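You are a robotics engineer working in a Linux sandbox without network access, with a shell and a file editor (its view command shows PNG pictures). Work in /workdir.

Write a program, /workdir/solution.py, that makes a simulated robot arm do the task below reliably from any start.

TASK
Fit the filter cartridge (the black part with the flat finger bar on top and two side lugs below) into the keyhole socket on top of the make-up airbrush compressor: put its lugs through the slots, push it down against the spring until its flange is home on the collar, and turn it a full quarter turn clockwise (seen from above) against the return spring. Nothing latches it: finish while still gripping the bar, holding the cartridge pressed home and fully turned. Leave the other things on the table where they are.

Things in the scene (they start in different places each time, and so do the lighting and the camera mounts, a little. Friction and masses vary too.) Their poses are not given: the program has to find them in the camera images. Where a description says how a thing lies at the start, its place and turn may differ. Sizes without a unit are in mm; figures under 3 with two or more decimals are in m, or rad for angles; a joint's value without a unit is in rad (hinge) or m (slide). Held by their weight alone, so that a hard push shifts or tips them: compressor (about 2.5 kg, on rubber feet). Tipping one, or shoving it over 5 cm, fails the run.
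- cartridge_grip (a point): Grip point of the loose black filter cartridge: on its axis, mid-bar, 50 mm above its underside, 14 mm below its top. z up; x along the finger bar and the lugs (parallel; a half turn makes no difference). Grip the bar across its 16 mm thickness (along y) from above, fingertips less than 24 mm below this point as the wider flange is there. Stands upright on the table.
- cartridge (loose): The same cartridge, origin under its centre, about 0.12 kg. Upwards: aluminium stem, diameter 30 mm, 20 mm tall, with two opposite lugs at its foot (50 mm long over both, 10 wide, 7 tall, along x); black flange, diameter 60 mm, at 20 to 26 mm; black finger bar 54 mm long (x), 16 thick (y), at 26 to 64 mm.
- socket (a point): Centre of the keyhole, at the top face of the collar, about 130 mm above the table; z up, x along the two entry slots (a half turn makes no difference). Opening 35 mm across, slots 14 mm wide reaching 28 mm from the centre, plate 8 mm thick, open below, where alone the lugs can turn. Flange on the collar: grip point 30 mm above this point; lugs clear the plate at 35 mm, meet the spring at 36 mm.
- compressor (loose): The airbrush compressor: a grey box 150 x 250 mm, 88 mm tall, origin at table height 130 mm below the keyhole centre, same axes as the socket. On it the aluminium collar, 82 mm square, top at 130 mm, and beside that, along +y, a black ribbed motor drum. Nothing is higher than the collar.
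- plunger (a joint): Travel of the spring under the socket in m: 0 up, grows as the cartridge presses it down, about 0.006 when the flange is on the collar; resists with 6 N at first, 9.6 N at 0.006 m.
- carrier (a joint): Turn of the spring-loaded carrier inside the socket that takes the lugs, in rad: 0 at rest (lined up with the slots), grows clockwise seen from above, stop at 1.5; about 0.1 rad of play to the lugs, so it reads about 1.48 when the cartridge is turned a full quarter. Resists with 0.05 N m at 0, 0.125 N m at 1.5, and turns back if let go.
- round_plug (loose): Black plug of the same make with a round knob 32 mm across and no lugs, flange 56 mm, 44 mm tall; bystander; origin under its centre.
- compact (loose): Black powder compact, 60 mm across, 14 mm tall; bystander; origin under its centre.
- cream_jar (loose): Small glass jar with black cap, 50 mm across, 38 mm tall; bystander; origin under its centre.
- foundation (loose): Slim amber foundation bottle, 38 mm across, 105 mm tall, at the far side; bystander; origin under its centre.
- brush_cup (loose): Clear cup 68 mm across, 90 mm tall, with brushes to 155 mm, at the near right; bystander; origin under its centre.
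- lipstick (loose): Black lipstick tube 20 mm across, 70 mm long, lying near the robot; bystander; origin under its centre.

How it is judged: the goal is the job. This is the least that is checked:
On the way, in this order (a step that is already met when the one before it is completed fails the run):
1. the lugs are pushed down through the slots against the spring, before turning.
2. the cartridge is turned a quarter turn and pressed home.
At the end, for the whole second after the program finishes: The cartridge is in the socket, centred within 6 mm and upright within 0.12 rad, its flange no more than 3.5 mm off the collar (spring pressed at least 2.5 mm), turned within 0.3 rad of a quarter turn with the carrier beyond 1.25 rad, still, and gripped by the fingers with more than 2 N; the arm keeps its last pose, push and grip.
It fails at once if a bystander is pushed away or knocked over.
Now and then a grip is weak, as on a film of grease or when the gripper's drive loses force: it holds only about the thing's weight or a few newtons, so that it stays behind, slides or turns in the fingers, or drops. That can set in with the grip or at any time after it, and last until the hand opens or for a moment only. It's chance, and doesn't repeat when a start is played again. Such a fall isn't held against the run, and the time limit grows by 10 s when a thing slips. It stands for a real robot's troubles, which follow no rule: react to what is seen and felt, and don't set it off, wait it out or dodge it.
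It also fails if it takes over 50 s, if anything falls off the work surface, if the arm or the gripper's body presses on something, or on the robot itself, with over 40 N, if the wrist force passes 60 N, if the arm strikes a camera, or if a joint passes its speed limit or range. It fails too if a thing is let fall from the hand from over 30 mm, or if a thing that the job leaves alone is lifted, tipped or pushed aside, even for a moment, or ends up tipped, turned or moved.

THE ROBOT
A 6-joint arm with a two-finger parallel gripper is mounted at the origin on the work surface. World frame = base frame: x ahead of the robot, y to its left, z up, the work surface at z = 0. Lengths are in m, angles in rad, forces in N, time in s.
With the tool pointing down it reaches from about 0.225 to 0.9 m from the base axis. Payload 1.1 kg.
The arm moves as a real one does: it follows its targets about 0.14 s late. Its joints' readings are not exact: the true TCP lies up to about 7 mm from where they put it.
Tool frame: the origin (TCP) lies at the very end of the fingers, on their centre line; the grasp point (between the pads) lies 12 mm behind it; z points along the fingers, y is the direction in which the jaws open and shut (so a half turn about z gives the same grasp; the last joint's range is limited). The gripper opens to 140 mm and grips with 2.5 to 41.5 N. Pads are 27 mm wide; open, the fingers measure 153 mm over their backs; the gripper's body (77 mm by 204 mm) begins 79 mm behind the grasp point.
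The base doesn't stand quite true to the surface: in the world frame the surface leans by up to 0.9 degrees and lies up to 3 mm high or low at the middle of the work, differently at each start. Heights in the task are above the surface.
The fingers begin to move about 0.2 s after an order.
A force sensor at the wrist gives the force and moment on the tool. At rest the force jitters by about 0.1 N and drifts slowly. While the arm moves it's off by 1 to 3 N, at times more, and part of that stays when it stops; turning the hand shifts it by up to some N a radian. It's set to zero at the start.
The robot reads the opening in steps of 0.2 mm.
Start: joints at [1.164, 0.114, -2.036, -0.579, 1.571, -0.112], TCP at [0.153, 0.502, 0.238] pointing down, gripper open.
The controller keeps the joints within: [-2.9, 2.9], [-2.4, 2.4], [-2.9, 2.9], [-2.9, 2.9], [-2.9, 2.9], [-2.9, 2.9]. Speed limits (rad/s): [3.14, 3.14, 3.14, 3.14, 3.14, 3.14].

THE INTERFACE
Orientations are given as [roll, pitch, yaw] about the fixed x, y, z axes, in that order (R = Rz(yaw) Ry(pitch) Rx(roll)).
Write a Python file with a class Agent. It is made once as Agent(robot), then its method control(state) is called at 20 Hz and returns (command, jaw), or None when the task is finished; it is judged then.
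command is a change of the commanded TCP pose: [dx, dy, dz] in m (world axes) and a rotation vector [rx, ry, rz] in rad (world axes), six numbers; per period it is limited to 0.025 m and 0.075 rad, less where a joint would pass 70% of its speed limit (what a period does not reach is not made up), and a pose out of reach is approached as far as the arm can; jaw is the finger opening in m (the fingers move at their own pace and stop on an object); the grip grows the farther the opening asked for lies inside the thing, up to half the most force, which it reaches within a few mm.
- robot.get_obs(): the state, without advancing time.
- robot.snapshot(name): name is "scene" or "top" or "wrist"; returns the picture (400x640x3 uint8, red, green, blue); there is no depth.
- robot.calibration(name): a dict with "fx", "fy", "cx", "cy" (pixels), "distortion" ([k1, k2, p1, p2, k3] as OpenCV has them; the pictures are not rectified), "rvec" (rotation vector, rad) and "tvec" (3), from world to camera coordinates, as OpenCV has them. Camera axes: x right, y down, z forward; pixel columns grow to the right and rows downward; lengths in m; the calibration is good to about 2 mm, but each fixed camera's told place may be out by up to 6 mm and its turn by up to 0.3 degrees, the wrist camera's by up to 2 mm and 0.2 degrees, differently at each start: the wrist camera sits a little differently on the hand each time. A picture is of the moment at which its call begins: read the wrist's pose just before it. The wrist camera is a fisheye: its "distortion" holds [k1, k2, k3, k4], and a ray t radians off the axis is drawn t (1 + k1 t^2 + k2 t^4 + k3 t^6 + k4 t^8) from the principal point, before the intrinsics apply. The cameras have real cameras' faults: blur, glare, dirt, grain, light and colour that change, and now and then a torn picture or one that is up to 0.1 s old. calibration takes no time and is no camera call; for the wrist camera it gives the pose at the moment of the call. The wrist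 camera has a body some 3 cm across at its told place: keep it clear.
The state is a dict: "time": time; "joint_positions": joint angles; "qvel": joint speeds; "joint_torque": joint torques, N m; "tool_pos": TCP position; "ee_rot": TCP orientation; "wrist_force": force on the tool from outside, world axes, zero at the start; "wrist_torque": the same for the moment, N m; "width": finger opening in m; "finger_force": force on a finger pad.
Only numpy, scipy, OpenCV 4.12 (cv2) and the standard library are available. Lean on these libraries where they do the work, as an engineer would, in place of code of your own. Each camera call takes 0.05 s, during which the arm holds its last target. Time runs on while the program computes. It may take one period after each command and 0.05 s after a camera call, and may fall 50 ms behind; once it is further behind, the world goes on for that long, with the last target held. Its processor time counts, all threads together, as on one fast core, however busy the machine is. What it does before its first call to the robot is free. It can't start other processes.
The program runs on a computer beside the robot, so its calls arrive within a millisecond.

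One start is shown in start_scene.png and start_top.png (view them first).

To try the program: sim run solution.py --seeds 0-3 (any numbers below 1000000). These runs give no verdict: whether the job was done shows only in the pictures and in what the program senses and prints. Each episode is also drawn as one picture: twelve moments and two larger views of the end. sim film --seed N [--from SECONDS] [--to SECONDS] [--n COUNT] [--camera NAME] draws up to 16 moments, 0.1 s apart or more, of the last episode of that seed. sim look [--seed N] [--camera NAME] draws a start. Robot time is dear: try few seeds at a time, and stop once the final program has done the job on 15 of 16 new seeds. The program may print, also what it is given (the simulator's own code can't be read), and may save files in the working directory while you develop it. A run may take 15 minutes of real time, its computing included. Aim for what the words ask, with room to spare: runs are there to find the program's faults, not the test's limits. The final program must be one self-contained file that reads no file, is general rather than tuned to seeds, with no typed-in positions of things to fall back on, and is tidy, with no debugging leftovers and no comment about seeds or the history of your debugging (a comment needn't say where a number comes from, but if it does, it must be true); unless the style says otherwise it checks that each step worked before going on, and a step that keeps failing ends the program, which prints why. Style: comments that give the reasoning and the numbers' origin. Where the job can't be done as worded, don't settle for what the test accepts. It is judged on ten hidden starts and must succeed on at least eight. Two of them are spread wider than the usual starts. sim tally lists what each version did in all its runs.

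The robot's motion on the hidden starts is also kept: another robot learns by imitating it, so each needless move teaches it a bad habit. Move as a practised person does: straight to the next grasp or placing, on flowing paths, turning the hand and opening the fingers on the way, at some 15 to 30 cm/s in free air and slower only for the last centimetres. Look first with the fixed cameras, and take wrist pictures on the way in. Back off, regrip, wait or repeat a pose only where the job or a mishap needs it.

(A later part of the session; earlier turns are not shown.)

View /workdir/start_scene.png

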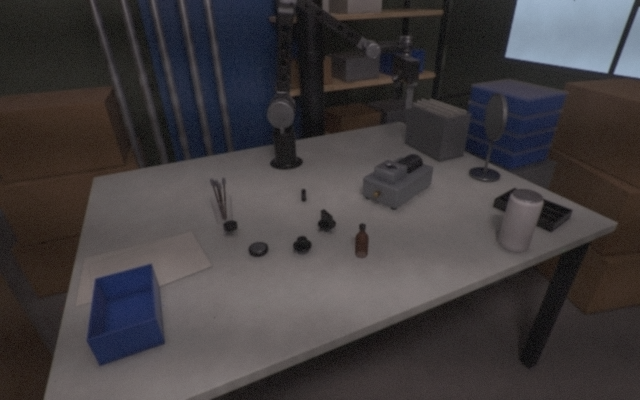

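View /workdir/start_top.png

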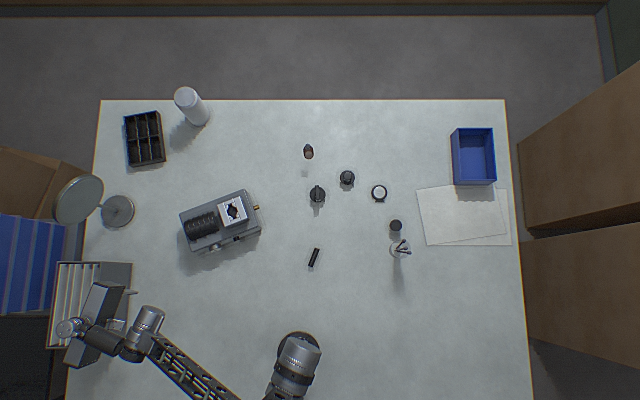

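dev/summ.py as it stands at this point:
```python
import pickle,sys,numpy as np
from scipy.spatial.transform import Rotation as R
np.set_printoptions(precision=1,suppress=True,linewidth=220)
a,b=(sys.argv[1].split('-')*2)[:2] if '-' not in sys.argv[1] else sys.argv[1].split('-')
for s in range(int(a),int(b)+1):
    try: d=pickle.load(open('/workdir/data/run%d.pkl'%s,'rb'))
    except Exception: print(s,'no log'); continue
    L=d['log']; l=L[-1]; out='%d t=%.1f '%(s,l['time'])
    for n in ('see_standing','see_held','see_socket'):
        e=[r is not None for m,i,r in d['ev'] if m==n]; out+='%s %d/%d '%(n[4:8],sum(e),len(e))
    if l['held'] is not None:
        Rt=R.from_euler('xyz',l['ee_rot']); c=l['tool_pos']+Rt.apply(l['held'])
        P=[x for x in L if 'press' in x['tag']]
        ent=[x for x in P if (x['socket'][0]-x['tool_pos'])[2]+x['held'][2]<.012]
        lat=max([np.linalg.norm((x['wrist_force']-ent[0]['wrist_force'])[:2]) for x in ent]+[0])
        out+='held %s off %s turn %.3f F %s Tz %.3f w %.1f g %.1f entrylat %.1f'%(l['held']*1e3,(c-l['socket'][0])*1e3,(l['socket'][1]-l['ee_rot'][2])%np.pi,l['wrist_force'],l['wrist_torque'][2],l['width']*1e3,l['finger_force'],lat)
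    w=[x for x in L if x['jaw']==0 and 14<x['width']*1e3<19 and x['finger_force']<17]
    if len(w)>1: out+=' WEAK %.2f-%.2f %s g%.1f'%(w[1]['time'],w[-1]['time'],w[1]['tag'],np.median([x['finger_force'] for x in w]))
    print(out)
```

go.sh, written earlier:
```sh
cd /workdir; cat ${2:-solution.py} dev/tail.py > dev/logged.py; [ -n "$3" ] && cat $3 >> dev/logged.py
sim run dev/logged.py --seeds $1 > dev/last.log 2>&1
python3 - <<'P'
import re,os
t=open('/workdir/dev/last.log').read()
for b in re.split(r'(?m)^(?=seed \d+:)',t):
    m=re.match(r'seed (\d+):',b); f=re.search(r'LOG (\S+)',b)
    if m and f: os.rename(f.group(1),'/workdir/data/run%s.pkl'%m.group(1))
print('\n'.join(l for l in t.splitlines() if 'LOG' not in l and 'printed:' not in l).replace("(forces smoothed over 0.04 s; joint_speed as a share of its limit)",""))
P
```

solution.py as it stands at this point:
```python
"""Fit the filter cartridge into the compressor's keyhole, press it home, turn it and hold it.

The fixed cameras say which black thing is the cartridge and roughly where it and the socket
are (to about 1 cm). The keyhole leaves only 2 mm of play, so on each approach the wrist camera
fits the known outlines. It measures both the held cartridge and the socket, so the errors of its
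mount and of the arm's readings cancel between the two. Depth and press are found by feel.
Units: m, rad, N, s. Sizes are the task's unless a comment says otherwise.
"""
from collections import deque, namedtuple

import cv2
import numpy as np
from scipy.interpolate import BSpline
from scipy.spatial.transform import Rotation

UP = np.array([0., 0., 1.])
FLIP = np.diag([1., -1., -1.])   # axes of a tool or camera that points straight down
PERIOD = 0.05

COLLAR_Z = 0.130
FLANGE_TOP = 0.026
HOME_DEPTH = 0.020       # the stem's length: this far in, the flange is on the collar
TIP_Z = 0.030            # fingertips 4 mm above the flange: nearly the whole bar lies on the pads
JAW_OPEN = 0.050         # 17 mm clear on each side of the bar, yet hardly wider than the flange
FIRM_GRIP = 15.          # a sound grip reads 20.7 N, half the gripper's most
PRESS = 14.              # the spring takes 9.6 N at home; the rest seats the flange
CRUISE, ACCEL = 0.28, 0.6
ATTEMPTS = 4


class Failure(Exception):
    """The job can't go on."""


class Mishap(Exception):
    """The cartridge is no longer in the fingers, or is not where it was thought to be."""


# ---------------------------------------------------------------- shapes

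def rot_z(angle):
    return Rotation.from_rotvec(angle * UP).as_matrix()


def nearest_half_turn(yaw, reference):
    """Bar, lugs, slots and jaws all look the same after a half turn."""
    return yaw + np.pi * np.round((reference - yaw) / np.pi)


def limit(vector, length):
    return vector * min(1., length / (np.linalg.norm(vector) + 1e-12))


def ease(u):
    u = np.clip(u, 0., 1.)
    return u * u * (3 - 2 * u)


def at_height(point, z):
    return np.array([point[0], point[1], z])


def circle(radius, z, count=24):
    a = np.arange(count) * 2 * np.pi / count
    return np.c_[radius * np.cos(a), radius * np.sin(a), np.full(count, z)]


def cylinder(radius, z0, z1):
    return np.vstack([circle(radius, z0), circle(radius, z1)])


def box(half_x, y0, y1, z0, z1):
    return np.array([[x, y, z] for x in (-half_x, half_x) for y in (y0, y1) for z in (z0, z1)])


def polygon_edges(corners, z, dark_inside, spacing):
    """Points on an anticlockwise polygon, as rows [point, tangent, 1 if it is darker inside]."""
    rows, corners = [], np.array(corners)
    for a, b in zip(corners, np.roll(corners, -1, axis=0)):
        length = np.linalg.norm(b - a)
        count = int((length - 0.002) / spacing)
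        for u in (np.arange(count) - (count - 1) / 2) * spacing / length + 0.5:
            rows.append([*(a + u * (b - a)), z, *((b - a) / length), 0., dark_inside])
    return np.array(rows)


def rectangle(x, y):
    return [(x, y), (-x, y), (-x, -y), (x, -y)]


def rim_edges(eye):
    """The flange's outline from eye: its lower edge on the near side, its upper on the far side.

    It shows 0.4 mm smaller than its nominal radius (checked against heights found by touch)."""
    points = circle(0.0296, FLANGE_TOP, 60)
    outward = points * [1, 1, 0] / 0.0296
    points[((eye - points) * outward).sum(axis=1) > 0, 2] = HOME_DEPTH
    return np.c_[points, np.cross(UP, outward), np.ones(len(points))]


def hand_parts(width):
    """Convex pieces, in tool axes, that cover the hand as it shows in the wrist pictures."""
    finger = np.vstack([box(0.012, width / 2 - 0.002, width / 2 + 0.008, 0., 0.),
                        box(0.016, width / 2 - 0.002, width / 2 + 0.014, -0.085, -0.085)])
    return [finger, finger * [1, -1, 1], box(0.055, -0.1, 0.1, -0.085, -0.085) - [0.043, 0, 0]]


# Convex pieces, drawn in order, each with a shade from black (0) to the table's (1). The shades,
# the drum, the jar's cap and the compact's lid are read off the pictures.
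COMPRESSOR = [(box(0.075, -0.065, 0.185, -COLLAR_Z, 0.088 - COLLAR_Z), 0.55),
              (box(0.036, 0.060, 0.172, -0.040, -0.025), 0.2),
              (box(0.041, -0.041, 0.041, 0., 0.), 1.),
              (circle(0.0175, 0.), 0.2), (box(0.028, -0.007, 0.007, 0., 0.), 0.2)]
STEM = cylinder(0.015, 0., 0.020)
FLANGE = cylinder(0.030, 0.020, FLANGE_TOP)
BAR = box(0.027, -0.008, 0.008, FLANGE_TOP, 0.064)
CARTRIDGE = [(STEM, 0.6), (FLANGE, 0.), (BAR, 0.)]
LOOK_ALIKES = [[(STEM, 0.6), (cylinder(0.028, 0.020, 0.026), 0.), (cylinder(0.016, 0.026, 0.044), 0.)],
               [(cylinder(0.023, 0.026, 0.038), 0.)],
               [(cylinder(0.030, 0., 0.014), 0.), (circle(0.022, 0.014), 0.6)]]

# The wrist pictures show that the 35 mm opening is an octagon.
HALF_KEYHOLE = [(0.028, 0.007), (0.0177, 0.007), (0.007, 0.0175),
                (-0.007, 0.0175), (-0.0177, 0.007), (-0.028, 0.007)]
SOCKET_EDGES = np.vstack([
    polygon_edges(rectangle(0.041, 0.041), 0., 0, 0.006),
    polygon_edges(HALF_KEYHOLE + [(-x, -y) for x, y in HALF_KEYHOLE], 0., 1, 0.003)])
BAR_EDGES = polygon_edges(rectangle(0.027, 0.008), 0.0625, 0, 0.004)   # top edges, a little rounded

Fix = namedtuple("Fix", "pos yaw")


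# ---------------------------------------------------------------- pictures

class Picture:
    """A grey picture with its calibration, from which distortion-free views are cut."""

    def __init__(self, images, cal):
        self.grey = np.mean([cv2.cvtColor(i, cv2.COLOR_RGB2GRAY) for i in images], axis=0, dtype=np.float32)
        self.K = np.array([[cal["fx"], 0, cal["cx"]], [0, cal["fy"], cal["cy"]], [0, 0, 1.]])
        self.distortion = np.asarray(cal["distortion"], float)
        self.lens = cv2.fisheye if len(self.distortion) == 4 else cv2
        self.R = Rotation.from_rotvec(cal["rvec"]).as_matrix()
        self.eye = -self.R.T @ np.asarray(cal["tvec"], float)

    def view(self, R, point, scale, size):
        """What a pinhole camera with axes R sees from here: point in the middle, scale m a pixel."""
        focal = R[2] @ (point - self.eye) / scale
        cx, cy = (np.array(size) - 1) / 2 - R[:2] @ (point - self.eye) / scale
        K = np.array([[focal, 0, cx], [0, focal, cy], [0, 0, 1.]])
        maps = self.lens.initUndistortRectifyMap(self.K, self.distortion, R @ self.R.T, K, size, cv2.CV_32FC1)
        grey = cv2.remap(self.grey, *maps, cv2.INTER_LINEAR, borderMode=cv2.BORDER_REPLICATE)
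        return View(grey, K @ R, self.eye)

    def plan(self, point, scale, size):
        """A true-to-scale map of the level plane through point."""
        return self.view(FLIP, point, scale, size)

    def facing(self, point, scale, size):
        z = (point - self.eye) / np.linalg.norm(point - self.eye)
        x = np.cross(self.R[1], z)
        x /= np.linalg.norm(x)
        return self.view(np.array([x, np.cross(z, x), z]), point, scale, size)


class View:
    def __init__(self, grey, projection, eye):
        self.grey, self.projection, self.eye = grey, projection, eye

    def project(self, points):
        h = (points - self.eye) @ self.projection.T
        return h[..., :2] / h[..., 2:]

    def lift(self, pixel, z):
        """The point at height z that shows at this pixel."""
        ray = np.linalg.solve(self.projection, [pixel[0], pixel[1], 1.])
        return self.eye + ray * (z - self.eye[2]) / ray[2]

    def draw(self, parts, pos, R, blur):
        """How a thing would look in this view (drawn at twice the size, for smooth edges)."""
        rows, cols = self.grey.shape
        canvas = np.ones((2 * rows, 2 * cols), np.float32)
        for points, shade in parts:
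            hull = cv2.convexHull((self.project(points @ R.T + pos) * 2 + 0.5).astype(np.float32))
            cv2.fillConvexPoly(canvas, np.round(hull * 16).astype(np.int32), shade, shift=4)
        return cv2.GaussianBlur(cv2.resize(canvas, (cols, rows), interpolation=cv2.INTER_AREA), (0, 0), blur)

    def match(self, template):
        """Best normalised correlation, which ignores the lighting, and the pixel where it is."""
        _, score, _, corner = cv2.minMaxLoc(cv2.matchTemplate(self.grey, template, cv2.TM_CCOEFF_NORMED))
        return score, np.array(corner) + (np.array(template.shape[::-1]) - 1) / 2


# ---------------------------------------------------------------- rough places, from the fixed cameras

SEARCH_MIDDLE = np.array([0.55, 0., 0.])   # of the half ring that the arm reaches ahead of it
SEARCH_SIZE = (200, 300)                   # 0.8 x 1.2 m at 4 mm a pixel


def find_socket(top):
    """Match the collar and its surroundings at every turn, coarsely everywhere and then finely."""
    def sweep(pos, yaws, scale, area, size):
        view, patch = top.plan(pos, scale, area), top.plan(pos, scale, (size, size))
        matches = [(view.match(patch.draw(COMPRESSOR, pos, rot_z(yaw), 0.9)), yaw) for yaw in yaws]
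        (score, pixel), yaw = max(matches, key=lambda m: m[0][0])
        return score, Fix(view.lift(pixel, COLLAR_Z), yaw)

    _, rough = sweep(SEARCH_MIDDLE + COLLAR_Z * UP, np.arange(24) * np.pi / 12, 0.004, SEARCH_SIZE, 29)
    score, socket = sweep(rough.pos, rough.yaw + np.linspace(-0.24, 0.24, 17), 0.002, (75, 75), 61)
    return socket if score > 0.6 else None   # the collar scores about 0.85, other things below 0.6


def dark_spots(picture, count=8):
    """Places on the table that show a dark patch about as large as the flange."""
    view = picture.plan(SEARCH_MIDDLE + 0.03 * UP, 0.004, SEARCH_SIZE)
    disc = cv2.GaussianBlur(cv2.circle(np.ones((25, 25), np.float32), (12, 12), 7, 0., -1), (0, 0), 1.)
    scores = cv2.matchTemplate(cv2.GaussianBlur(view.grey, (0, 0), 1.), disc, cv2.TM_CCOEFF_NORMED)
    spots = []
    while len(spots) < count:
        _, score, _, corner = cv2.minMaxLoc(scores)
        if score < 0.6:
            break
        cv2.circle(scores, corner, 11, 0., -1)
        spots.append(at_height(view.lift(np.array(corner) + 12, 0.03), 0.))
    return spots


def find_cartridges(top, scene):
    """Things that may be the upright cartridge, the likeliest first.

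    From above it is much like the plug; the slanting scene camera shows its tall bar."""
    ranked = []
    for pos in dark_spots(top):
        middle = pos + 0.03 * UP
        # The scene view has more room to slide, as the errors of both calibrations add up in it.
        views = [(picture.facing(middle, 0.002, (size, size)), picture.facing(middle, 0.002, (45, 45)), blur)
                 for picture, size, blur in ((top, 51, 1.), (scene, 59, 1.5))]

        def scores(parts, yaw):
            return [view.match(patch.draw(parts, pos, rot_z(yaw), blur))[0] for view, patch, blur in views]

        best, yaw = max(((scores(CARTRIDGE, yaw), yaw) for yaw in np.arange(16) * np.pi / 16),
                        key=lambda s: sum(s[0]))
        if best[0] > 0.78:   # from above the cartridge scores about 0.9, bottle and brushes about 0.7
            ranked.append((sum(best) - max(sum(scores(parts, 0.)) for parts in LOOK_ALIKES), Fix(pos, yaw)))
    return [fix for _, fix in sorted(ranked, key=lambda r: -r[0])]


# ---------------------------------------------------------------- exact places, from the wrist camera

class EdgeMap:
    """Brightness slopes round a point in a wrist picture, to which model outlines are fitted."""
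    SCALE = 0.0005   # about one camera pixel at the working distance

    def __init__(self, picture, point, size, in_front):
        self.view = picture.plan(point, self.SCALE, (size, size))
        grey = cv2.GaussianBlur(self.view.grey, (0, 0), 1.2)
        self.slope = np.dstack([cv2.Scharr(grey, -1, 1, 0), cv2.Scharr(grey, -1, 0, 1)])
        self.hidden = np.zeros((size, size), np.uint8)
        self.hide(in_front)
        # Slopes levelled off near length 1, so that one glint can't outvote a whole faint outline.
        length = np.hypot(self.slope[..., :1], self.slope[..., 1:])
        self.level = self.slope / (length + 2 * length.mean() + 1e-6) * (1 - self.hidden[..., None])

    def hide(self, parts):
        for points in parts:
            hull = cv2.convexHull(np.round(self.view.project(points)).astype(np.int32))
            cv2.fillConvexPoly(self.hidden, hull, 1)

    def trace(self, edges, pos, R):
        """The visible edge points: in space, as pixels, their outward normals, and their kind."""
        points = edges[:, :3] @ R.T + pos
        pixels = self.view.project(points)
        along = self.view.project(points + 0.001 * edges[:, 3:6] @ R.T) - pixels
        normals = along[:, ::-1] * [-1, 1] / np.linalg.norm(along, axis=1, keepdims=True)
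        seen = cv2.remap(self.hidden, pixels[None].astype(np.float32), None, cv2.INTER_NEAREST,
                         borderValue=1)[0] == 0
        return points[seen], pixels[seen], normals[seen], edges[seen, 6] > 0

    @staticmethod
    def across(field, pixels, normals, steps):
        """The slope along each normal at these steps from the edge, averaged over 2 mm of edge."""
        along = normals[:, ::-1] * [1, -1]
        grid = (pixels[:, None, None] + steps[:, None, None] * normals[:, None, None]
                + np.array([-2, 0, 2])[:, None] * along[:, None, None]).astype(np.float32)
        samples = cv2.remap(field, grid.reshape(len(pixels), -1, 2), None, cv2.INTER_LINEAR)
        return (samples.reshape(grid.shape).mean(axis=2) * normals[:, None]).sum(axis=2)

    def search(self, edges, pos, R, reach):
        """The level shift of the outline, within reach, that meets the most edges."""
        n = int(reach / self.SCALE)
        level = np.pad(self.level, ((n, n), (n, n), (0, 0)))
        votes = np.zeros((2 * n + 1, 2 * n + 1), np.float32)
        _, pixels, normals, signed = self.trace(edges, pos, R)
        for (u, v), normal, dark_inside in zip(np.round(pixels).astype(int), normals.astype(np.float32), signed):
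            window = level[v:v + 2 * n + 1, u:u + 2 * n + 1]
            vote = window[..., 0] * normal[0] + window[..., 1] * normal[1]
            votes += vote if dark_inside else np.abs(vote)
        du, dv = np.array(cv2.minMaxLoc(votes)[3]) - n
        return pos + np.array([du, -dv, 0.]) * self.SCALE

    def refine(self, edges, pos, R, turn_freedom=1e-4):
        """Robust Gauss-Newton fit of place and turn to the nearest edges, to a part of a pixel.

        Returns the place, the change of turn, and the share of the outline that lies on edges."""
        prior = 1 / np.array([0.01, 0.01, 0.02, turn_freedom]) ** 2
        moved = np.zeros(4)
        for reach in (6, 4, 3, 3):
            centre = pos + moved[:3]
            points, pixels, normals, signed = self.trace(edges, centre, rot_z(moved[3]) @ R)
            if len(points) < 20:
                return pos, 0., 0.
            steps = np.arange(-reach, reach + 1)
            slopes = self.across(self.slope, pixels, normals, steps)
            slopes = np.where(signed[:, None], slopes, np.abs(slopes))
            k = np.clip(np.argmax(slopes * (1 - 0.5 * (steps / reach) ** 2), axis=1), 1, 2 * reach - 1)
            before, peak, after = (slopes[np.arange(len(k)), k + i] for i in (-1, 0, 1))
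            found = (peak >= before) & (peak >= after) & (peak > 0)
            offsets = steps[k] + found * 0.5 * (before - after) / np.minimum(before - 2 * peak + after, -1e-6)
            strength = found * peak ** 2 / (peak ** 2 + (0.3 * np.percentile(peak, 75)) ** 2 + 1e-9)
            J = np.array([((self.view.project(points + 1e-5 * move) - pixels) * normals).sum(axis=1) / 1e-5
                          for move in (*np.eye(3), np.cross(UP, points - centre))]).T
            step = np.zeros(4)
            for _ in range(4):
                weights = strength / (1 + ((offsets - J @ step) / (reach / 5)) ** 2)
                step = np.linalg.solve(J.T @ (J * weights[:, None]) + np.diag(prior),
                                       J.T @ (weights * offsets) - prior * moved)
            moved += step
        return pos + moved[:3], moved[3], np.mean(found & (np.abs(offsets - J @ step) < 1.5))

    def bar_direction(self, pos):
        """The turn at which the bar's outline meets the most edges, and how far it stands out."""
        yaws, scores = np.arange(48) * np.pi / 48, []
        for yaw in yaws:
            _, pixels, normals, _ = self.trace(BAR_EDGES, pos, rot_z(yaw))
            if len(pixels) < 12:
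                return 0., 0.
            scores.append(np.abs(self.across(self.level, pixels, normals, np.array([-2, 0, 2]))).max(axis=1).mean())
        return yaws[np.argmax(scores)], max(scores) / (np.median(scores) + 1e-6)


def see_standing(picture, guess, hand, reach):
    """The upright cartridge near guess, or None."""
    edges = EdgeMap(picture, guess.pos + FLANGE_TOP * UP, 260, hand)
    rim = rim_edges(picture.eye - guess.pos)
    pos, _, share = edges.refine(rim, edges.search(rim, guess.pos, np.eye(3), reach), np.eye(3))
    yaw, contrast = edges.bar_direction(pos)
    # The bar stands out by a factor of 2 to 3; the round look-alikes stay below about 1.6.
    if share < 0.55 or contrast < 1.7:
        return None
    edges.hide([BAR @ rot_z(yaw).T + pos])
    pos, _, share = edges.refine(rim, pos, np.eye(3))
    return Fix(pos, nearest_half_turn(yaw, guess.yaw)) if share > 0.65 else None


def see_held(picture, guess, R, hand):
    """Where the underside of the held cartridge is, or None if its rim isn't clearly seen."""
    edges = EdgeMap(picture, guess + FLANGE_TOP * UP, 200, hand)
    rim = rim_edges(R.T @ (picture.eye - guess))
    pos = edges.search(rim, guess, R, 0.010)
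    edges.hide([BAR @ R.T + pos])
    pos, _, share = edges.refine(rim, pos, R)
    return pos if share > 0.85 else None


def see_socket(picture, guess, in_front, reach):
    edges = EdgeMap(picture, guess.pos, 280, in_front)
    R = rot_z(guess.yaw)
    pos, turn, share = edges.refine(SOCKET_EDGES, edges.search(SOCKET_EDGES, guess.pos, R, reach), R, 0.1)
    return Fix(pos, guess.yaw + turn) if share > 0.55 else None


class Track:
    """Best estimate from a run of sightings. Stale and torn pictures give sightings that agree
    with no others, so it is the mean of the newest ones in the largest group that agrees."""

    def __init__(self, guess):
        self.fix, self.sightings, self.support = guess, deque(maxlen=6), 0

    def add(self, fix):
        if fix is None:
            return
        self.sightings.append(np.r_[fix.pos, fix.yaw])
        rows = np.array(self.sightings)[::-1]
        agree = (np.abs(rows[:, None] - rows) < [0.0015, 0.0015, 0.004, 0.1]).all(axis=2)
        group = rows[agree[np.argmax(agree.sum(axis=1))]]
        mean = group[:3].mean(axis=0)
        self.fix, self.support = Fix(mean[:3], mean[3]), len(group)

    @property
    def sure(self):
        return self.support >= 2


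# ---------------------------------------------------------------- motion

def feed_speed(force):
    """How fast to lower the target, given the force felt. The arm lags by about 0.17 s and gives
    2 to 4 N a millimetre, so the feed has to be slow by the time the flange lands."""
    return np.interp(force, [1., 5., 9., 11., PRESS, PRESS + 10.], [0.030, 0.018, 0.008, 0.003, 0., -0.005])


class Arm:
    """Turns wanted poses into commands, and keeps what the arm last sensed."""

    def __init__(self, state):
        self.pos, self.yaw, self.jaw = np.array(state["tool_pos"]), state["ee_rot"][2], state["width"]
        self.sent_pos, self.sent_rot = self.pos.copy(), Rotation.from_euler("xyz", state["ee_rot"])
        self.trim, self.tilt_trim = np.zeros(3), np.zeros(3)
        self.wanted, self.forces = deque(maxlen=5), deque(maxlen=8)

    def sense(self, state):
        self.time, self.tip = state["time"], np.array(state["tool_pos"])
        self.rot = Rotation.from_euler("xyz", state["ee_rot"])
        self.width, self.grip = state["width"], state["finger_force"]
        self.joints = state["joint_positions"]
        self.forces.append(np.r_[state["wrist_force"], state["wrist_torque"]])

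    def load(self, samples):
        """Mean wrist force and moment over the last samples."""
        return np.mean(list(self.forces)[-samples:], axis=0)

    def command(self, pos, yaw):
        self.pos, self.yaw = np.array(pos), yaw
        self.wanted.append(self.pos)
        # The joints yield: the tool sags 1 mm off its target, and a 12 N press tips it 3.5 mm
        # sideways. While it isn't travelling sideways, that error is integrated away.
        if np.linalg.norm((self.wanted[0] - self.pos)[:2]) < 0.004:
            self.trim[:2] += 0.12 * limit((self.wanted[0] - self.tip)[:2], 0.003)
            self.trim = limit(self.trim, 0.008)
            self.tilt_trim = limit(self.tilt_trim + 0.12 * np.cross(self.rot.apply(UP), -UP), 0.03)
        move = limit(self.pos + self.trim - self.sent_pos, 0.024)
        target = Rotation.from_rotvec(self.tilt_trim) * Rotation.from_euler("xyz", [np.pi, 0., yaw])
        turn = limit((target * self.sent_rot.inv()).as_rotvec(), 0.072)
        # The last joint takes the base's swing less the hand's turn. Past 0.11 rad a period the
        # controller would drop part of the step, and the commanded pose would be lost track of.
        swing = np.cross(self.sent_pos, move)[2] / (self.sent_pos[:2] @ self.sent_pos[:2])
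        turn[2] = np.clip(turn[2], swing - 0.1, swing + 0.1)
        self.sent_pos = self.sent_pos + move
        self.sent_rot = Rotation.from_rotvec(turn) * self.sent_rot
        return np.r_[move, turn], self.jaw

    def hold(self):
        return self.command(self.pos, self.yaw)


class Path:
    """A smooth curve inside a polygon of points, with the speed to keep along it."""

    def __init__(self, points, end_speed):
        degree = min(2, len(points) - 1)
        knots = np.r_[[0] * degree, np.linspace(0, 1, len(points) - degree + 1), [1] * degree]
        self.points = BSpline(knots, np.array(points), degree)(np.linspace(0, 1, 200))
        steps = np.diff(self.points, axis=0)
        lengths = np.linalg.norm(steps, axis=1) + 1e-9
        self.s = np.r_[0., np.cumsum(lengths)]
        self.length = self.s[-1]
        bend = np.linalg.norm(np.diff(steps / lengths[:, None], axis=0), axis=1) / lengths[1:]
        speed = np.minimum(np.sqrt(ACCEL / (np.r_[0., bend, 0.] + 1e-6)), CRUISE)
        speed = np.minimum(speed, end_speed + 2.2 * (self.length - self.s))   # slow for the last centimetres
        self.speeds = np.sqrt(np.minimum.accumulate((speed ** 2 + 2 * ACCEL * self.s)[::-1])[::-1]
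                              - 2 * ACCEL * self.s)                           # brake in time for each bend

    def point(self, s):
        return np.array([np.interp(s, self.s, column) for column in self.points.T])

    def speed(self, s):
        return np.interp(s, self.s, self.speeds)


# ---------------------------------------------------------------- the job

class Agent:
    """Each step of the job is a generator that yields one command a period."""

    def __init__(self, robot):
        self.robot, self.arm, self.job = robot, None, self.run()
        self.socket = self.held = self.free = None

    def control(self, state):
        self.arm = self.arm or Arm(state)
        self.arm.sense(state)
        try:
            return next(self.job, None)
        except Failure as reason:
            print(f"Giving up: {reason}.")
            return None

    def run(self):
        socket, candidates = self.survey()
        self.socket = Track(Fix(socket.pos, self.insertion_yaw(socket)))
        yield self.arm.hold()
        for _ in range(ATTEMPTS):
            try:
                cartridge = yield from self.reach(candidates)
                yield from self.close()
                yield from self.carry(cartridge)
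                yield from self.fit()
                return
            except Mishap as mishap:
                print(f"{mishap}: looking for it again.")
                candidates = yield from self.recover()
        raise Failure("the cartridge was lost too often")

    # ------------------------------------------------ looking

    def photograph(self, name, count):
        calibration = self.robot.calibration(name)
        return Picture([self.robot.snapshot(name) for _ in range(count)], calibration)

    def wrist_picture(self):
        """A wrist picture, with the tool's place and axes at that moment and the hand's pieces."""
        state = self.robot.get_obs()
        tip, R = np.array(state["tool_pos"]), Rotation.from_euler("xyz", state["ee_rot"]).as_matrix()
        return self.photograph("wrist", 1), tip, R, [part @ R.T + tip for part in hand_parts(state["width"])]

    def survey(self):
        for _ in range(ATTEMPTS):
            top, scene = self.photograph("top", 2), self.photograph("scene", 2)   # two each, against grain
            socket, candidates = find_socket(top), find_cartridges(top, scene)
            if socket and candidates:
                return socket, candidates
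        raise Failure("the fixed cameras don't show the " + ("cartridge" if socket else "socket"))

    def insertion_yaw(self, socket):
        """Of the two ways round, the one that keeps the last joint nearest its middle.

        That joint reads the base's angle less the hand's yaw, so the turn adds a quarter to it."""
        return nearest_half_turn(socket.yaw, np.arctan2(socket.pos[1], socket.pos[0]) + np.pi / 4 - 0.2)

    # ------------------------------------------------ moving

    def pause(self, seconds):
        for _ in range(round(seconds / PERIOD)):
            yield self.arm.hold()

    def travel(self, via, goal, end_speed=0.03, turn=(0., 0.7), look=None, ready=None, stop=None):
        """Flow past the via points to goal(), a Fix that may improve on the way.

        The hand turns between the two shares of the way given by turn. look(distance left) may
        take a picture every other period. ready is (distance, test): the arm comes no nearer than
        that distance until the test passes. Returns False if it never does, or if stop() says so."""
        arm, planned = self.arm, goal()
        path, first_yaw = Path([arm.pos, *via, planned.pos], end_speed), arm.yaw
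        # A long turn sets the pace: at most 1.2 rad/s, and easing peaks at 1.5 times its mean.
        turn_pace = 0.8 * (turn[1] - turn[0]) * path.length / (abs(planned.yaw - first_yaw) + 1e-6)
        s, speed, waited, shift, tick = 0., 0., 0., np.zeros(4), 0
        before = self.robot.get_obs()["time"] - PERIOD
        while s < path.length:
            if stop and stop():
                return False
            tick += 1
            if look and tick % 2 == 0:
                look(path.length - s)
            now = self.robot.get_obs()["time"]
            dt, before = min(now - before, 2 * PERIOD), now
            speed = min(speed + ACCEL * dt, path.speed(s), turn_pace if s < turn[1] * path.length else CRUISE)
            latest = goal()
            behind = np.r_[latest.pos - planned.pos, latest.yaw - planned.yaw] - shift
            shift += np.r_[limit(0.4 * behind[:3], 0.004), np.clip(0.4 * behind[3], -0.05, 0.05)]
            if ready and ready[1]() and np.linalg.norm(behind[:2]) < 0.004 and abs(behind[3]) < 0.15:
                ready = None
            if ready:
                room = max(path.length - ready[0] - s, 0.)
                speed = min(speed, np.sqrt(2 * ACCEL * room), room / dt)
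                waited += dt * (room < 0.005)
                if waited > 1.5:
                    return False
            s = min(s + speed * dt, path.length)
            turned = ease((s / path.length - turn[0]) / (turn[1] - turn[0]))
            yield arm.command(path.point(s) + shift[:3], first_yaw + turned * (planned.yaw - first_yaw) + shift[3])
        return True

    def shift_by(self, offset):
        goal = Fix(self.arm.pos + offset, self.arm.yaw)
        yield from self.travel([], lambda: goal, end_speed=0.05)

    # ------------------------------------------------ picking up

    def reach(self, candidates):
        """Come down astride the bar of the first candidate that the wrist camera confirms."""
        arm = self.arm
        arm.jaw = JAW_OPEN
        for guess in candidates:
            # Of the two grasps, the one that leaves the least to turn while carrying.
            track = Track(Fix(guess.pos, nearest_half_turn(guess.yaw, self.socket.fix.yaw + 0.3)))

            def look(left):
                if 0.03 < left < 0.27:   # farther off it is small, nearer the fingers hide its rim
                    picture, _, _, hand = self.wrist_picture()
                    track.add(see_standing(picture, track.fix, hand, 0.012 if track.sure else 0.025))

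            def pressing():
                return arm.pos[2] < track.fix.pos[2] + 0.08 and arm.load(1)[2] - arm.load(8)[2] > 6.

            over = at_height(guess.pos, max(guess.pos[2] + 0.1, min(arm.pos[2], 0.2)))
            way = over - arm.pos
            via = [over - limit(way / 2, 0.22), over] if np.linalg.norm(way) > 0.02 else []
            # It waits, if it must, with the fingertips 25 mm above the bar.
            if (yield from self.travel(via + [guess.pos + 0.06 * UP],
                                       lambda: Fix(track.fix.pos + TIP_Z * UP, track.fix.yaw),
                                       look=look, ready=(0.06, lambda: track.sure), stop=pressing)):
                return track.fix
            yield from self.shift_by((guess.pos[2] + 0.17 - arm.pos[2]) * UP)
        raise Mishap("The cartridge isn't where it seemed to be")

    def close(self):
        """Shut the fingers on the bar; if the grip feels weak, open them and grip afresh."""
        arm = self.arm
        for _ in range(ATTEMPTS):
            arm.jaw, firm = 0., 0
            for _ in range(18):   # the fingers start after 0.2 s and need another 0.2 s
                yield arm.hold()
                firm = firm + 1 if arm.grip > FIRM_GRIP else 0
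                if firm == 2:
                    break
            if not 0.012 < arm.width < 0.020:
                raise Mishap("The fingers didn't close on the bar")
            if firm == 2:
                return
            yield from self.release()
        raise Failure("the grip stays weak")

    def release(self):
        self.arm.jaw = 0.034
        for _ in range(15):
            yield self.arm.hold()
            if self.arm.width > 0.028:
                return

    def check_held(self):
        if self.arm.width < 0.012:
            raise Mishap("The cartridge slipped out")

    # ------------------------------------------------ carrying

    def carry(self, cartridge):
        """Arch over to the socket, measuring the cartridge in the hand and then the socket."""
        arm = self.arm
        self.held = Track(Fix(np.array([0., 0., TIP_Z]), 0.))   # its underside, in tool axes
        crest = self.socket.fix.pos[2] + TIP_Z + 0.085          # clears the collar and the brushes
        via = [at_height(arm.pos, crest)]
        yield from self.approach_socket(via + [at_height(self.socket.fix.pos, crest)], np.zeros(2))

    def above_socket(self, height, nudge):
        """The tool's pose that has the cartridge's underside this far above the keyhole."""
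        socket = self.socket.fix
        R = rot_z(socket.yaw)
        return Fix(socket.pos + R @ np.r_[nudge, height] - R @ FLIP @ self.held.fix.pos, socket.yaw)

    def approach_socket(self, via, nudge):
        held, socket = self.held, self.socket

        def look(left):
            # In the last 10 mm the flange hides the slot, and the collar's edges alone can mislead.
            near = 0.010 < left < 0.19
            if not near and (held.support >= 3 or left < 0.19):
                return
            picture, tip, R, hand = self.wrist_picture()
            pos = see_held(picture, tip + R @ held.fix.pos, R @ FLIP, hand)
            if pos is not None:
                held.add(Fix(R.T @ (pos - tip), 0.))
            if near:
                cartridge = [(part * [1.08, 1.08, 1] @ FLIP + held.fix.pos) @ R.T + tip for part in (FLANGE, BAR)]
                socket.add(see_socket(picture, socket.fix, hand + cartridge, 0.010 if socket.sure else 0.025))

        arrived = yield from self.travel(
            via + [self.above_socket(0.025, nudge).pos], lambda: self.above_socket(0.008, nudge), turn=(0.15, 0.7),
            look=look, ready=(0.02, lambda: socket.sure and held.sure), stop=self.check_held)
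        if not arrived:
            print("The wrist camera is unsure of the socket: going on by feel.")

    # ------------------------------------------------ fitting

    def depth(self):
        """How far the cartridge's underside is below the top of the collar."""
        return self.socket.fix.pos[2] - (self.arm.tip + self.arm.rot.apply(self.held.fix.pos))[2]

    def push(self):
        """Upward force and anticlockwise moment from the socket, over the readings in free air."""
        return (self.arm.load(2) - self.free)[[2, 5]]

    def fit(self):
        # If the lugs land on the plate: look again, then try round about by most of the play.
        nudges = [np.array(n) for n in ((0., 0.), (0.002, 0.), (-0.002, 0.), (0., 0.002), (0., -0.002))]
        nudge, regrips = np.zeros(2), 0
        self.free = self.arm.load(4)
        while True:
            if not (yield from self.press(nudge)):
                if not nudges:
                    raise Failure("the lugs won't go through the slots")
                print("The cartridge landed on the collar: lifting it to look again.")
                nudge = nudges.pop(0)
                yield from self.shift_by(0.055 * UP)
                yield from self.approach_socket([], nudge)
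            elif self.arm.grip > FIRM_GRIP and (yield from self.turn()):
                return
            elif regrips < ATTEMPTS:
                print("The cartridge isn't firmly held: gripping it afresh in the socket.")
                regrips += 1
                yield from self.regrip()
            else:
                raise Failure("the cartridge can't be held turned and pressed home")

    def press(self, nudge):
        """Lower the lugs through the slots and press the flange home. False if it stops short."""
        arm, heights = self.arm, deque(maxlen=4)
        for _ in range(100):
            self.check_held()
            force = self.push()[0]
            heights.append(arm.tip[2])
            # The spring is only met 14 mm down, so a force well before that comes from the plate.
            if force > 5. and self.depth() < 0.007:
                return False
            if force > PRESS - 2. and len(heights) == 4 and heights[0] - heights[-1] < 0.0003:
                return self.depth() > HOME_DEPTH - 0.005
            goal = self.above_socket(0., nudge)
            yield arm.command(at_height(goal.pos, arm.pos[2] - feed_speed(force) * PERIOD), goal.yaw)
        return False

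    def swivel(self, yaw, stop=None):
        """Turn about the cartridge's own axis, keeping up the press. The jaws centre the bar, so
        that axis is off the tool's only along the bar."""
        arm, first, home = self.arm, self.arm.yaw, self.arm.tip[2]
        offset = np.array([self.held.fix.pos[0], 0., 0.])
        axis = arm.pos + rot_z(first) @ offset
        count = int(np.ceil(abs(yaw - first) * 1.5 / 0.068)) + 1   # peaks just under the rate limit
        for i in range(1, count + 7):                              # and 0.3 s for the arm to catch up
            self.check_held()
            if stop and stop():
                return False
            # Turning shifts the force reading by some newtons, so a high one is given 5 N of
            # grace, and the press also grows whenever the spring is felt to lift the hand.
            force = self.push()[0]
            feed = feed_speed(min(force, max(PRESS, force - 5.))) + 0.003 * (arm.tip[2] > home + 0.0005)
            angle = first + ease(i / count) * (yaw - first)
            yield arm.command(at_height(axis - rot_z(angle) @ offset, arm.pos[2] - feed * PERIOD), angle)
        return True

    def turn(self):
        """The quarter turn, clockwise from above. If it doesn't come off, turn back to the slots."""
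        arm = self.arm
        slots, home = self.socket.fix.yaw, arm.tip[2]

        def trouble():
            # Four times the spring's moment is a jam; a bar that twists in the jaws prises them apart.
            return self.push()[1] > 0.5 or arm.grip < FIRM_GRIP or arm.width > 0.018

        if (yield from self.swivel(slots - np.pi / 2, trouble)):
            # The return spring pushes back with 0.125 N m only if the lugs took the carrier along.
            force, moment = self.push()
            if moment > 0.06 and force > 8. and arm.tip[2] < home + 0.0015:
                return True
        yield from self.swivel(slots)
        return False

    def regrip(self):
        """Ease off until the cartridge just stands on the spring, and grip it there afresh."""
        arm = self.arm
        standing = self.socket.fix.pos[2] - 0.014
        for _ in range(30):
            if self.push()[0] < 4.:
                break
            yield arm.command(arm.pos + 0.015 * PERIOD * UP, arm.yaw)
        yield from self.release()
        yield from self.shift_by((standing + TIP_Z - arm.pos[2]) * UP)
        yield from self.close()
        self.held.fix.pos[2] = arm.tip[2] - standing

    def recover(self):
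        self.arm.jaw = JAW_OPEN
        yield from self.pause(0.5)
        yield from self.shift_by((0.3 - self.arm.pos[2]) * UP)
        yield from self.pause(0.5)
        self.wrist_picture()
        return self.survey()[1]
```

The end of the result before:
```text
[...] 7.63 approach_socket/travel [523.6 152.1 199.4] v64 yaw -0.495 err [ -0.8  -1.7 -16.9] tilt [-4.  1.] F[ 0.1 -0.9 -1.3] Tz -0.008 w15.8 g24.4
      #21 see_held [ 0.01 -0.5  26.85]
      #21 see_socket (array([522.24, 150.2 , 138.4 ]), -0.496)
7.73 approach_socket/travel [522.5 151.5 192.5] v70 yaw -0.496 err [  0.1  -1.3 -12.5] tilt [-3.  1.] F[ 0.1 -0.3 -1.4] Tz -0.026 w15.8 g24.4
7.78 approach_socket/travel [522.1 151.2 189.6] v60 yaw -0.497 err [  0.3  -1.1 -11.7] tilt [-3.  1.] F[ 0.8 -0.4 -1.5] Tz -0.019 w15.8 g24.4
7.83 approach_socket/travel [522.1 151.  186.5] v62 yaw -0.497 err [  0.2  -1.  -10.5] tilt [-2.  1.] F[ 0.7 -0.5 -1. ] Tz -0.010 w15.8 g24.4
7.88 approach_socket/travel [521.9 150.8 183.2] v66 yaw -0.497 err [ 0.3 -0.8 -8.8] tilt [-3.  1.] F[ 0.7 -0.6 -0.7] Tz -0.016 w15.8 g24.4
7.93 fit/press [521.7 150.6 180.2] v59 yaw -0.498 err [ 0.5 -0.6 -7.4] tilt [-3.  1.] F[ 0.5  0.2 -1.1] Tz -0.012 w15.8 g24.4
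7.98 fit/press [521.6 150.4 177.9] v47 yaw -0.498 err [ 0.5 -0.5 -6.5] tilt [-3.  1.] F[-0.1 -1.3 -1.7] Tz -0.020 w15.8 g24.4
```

```bash
cd /workdir; cat > dev/t4.py <<'E'
import sys,pickle,numpy as np,cv2
sys.path.insert(0,'.')
import solution as S
from scipy.spatial.transform import Rotation as Ro
np.set_printoptions(precision=1,suppress=True,linewidth=250)
for s in map(int,sys.argv[1:]):
  d=pickle.load(open('data/run%d.pkl'%s,'rb')); L=d['log']; l=L[-1]
  P=[x for x in L if 'press' in x['tag']]; f0=P[0]['wrist_force'][2]
  k=[i for i,x in enumerate(P) if x['wrist_force'][2]-f0>2.5][0]
  g=[x for x in L if x['tag']=='close'][-1]
  print('seed',s,'grasp tip z %.1f Fz %.1f; spring met at tip %.1f'%(g['tool_pos'][2]*1e3,g['wrist_force'][2],P[k]['tool_pos'][2]*1e3), 'sat %.2f'%np.mean(d['shots'][12][3].min(2)>245))
  for gam in (1,1.6,2.2):
    out={'see_standing':[],'see_held':[],'see_socket':[]}
    for n,i,r in d['ev']:
      tag,st,cal,im=d['shots'][i]; pic=S.Picture([im],cal); pic.grey=(pic.grey/255)**gam*255
      tip=st['tool_pos']; R=Ro.from_euler('xyz',st['ee_rot']).as_matrix(); hand=[p@R.T+tip for p in S.hand_parts(st['width'])]
      if n=='see_standing':
        r=S.see_standing(pic,S.Fix(g['tool_pos']*[1,1,0],g['ee_rot'][2]),hand,.025); out[n].append(r.pos if r else np.full(3,np.nan))
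      if n=='see_held':
        r=S.see_held(pic,tip+R@l['held'],R@S.FLIP,hand); out[n].append(R.T@(r-tip) if r is not None else np.full(3,np.nan))
      if n=='see_socket':
        c=[(p*[1.08,1.08,1]@S.FLIP+l['held'])@R.T+tip for p in (S.FLANGE,S.BAR)]
        r=S.see_socket(pic,S.Fix(*l['socket']),hand+c,.025); out[n].append(r.pos if r else np.full(3,np.nan))
    print(' ',gam,'stand',np.array(out['see_standing'])[-5:,2]*1e3,'held',np.array(out['see_held'])[:,2]*1e3,'sock',np.array(out['see_socket'])[:,2]*1e3)
E
python3 dev/t4.py 0 1 2 3
```

```text
seed 0 grasp tip z 31.1 Fz 6.5; spring met at tip 150.4 sat 0.00
  1 stand [-9.2 -1.6 -1.  -7.9 -1.2] held [30.8 30.9 30.6 26.9 27.5 28.4 27.8 27.1 26.2 26.4] sock [  nan   nan   nan 143.9 143.5 139.  138.1]
  1.6 stand [-7.3 -0.3  0.  -6.8 -0.7] held [30.  30.2 30.1 27.6 26.8 28.3 28.6 27.2 26.7 27. ] sock [  nan   nan   nan 151.3 141.6 139.4 138.6]
  2.2 stand [-5.6  1.   0.9 -6.2  0. ] held [29.6 29.5 29.6 27.7  nan 28.1 28.5 27.4 27.5 27.3] sock [  nan   nan   nan 151.  141.6 139.5 138.4]
seed 1 grasp tip z 30.9 Fz 1.0; spring met at tip 148.7 sat 0.00
  1 stand [-2.6 -1.2 -0.8 -0.5 -0.4] held [ nan 29.7  nan 31.8 30.9 30.8 31.4 31.4  nan  nan  nan  nan] sock [133.1 133.9 133.6 134.2 132.8 132.1 132. ]
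  1.6 stand [nan 1.8 1.1 1.3 0.7] held [ nan  nan  nan 31.4 31.4 30.6 31.  31.   nan  nan  nan  nan] sock [132.7 132.6 132.9 133.1 131.6 131.6 131.7]
  2.2 stand [nan 4.5 3.2 2.8 2.4] held [ nan 28.6  nan 30.9 30.7 30.2 30.7 30.6  nan  nan  nan  nan] sock [131.7 131.9 132.1 132.7 131.  131.3 131.5]
seed 2 grasp tip z 29.2 Fz 2.2; spring met at tip 147.9 sat 0.00
  1 stand [-3.1 -2.4 -2.4 -2.7 -2.5] held [ nan  nan  nan 29.6 29.5 29.3 31.5  nan 29.4  nan  nan  nan  nan] sock [  nan 132.9 132.9 133.  136.2 135.6 135.3]
  1.6 stand [ 0.3  0.1 -0.5 -1.  -1.1] held [ nan  nan  nan 29.  28.9 29.2 31.4 31.9 29.   nan  nan  nan  nan] sock [  nan 132.7 132.6 132.6 135.8 135.3 135.1]
  2.2 stand [2.3 2.3 1.3 0.6 0.3] held [ nan  nan  nan 28.9 28.8 28.7 30.9 31.7 28.7  nan  nan  nan  nan] sock [  nan 132.4 132.1 132.2 135.4 135.2 135. ]
seed 3 grasp tip z 24.8 Fz 1.2; spring met at tip 142.7 sat 0.00
  1 stand [ -7.9  -7.1 -11.7  -6.1  -4.2] held [ nan  nan 28.8 28.3 27.8 28.4 27.6  nan  nan  nan 27.6] sock [  nan 131.6 130.6 130.1 128.8 128.7 128.8]
  1.6 stand [ -4.9  -4.8 -10.   -4.8  -3.2] held [ nan 27.7 27.8 27.8 27.9 28.2  nan  nan  nan  nan 27.5] sock [131.6 131.7 131.  129.6 128.1 128.3 128.5]
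  2.2 stand [-1.9 -2.2 -8.7 -3.3 -2.2] held [26.6 26.5 27.1 27.1 27.5 27.9  nan  nan  nan  nan 27.4] sock [131.3 131.5 130.5 129.3 127.1 128.1 128.2]
```

```bash
cd /workdir; python3 - <<'E'
s=open('solution.py').read()
def rep(a,b):
    global s
    assert s.count(a)==1,(s.count(a),a); s=s.replace(a,b)
rep('''    def refine(self, edges, pos, R, turn_freedom=1e-4):
        """Robust Gauss-Newton fit of place and turn to the nearest edges, to a part of a pixel.

        Returns the place, the change of turn, and the share of the outline that lies on edges."""
        prior = 1 / np.array([0.01, 0.01, 0.02, turn_freedom]) ** 2
        moved = np.zeros(4)
''','''    def refine(self, edges, pos, R, turn=1e-4, glare=1e-4):
        """Robust Gauss-Newton fit to the nearest edges, to a part of a pixel.

        Besides the place it may fit a turn (rad) and the glare that shifts every edge towards its
        dark side (pixels), each by about as much as given. Returns the place, the turn, and the
        share of the outline that lies on edges."""
        prior = 1 / np.array([0.01, 0.01, 0.02, turn, glare]) ** 2
        moved = np.zeros(5)
''')
rep('''            slopes = self.across(self.slope, pixels, normals, steps)
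            slopes = np.where(signed[:, None], slopes, np.abs(slopes))
''','''            raw = self.across(self.slope, pixels, normals, steps)
            slopes = np.where(signed[:, None], raw, np.abs(raw))
''')
rep('''            J = np.array([((self.view.project(points + 1e-5 * move) - pixels) * normals).sum(axis=1) / 1e-5
                          for move in (*np.eye(3), np.cross(UP, points - centre))]).T
            step = np.zeros(4)
''','''            darkward = -np.sign(raw[np.arange(len(k)), k])
            offsets -= darkward * moved[4]
            J = np.array([((self.view.project(points + 1e-5 * move) - pixels) * normals).sum(axis=1) / 1e-5
                          for move in (*np.eye(3), np.cross(UP, points - centre))] + [darkward]).T
            step = np.zeros(5)
''')
rep("R, reach), R, 0.1)","R, reach), R, 0.1, 1.)")
rep("if share > 0.55 else None","if share > 0.5 else None")
rep('''TIP_Z = 0.030            # fingertips 4 mm above the flange: nearly the whole bar lies on the pads''','''TIP_Z = 0.031            # fingertips 5 mm above the flange: nearly the whole bar lies on the pads''')
rep("PRESS = 14.  ","PRESS = 15.  ")
rep('''        self.wanted, self.forces = deque(maxlen=5), deque(maxlen=8)
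''','''        self.wanted, self.forces = deque(maxlen=5), deque(maxlen=8)
''')
rep('''    def command(self, pos, yaw):
''','''    def command(self, pos, yaw, guide=None):
        """One period's command towards pos and yaw. guide is the sideways force, if something
        holds the tool sideways: the tool then gives way to that instead of insisting on pos."""
''')
rep('''            self.trim[:2] += 0.12 * limit((self.wanted[0] - self.tip)[:2], 0.003)
''','''            # Giving way by 0.7 mm/s a newton settles in about a second against the wrist's spring.
            self.trim[:2] += (0.12 * limit((self.wanted[0] - self.tip)[:2], 0.003) if guide is None
                              else 0.0007 * PERIOD * limit(guide, 8.))
''')
rep('''        """Upward force and anticlockwise moment from the socket, over the readings in free air."""
        return (self.arm.load(2) - self.free)[[2, 5]]
''','''        """Force and moment from the socket: the wrist's readings less those in free air."""
        return self.arm.load(2) - self.free
''')
s=s.replace("self.push()[0]","self.push()[2]").replace("self.push()[1]","self.push()[5]").replace("force, moment = self.push()","force, moment = self.push()[[2, 5]]")
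rep('''            yield arm.command(at_height(goal.pos, arm.pos[2] - feed_speed(force) * PERIOD), goal.yaw)
''','''            guide = self.push()[:2] if force > 9. else None   # the flange has landed
            yield arm.command(at_height(goal.pos, arm.pos[2] - feed_speed(force) * PERIOD), goal.yaw, guide)
''')
rep('''            yield arm.command(at_height(axis - rot_z(angle) @ offset, arm.pos[2] - feed * PERIOD), angle)
''','''            # Held rigidly off centre, one lug alone would drive the carrier, early onto its stop.
            yield arm.command(at_height(axis - rot_z(angle) @ offset, arm.pos[2] - feed * PERIOD), angle,
                              guide=self.push()[:2])
''')
open('solution.py','w').write(s)
E
sed -i 's/for gam in (1,1.6,2.2)/for gam in (1,)/' dev/t4.py; python3 dev/t4.py 0 1 2 3; bash dev/go.sh 4-11; python3 dev/summ.py 4-11
```

```text
seed 0 grasp tip z 31.1 Fz 6.5; spring met at tip 150.4 sat 0.00
  1 stand [-9.2 -1.6 -1.  -7.9 -1.2] held [30.8 30.9 30.6 26.9 27.5 28.4 27.8 27.1 26.2 26.4] sock [  nan   nan   nan   nan 138.5 138.  137.3]
seed 1 grasp tip z 30.9 Fz 1.0; spring met at tip 148.7 sat 0.00
  1 stand [-2.6 -1.2 -0.8 -0.5 -0.4] held [ nan 29.7  nan 31.8 30.9 30.8 31.4 31.4  nan  nan  nan  nan] sock [132.4 134.2 133.6 134.  132.9 132.5 132.9]
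seed 2 grasp tip z 29.2 Fz 2.2; spring met at tip 147.9 sat 0.00
  1 stand [-3.1 -2.4 -2.4 -2.7 -2.5] held [ nan  nan  nan 29.6 29.5 29.3 31.5  nan 29.4  nan  nan  nan  nan] sock [  nan 132.1 132.5 131.9 135.3 136.7 136.4]
seed 3 grasp tip z 24.8 Fz 1.2; spring met at tip 142.7 sat 0.00
  1 stand [ -7.9  -7.1 -11.7  -6.1  -4.2] held [ nan  nan 28.8 28.3 27.8 28.4 27.6  nan  nan  nan 27.6] sock [  nan 130.3 130.3 129.4 128.9 129.6 129.2]
seed 4: ran (12.73 s, 0.08 s of it while the program computed)
  peaks : {'wrist_N': 15.96, 'joint_speed': 0.42}
seed 5: ran (13.89 s, 0.09 s of it while the program computed)
  peaks : {'wrist_N': 17.06, 'joint_speed': 0.41}
seed 6: ran (13.48 s, 0.08 s of it while the program computed)
  peaks : {'wrist_N': 17.63, 'joint_speed': 0.42}
seed 7: ran (12.73 s, 0.08 s of it while the program computed)
  peaks : {'wrist_N': 18.48, 'joint_speed': 0.42}
seed 8: ran (14.33 s, 0.08 s of it while the program computed)
  peaks : {'wrist_N': 15.0, 'joint_speed': 0.42}
seed 9: ran (10.25 s, 0.15 s of it while the program computed)
  peaks : {'wrist_N': 2.06, 'joint_speed': 0.25}
    The cartridge slipped out: looking for it again.
    Giving up: the fixed cameras don't show the cartridge.
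seed 10: ran (13.79 s, 0.09 s of it while the program computed)
  peaks : {'wrist_N': 14.78, 'joint_speed': 0.42}
seed 11: ran (12.92 s, 0.07 s of it while the program computed)
  peaks : {'wrist_N': 15.24, 'joint_speed': 0.42}
seed 4 drawn, picture: /workdir/pics/film_38_4.png
seed 5 drawn, picture: /workdir/pics/film_38_5.png
seed 6 drawn, picture: /workdir/pics/film_38_6.png
seed 7 drawn, picture: /workdir/pics/film_38_7.png
seed 8 drawn, picture: /workdir/pics/film_38_8.png
seed 9 drawn, picture: /workdir/pics/film_38_9.png
seed 10 drawn, picture: /workdir/pics/film_38_10.png
seed 11 drawn, picture: /workdir/pics/film_38_11.png
8 run
4 t=11.4 stan 7/7 held 8/10 sock 5/7 held [-0.9 -0.7 30.3] off [  2.1  -2.  -21.2] turn 1.568 F [ 0.2  0.4 14.3] Tz 0.148 w 15.8 g 24.0 entrylat 1.3
5 t=12.6 stan 5/7 held 6/12 sock 6/7 held [-0.9 -0.1 30.4] off [  0.5  -1.4 -22.4] turn 1.568 F [ 0.2 -0.5 13. ] Tz 0.120 w 15.8 g 21.7 entrylat 1.5
6 t=12.2 stan 7/8 held 9/12 sock 8/8 held [ 1.4 -0.  29.8] off [  2.8   0.2 -19. ] turn 1.568 F [ 0.3 -1.1 14.7] Tz 0.188 w 15.8 g 20.8 entrylat 0.9
7 t=11.4 stan 6/7 held 9/10 sock 7/7 held [-0.3 -1.2 29.4] off [  3.5  -1.3 -17.3] turn 1.568 F [-0.3 -0.7 13.9] Tz 0.152 w 15.8 g 20.7 entrylat 1.0
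8 t=13.0 stan 6/7 held 8/11 sock 8/8 held [ 0.9 -1.3 29.4] off [  3.9   0.4 -22.1] turn 1.570 F [-0.2  1.4 13.7] Tz 0.149 w 15.8 g 20.7 entrylat 1.4
9 t=8.0 stan 5/7 held 2/3 sock 0/0 held [-0.5 -0.  30.3] off [  -8.4 -287.2  139.8] turn 1.208 F [-0.7 -0.4  0. ] Tz 0.005 w 50.1 g 0.0 entrylat 0.0 WEAK 5.38-5.68 carry/approach_socket/travel g11.4
10 t=12.5 stan 3/7 held 9/14 sock 6/7 held [-0.9 -2.  28.7] off [  4.9  -2.6 -18.3] turn 1.568 F [-0.3 -0.5 14.3] Tz 0.139 w 15.8 g 25.5 entrylat 1.5
11 t=11.6 stan 5/8 held 7/14 sock 7/7 held [-0.4  0.1 30. ] off [  4.3   0.3 -22. ] turn 1.569 F [-0.4 -0.4 14.8] Tz 0.167 w 15.8 g 20.8 entrylat 0.9
```

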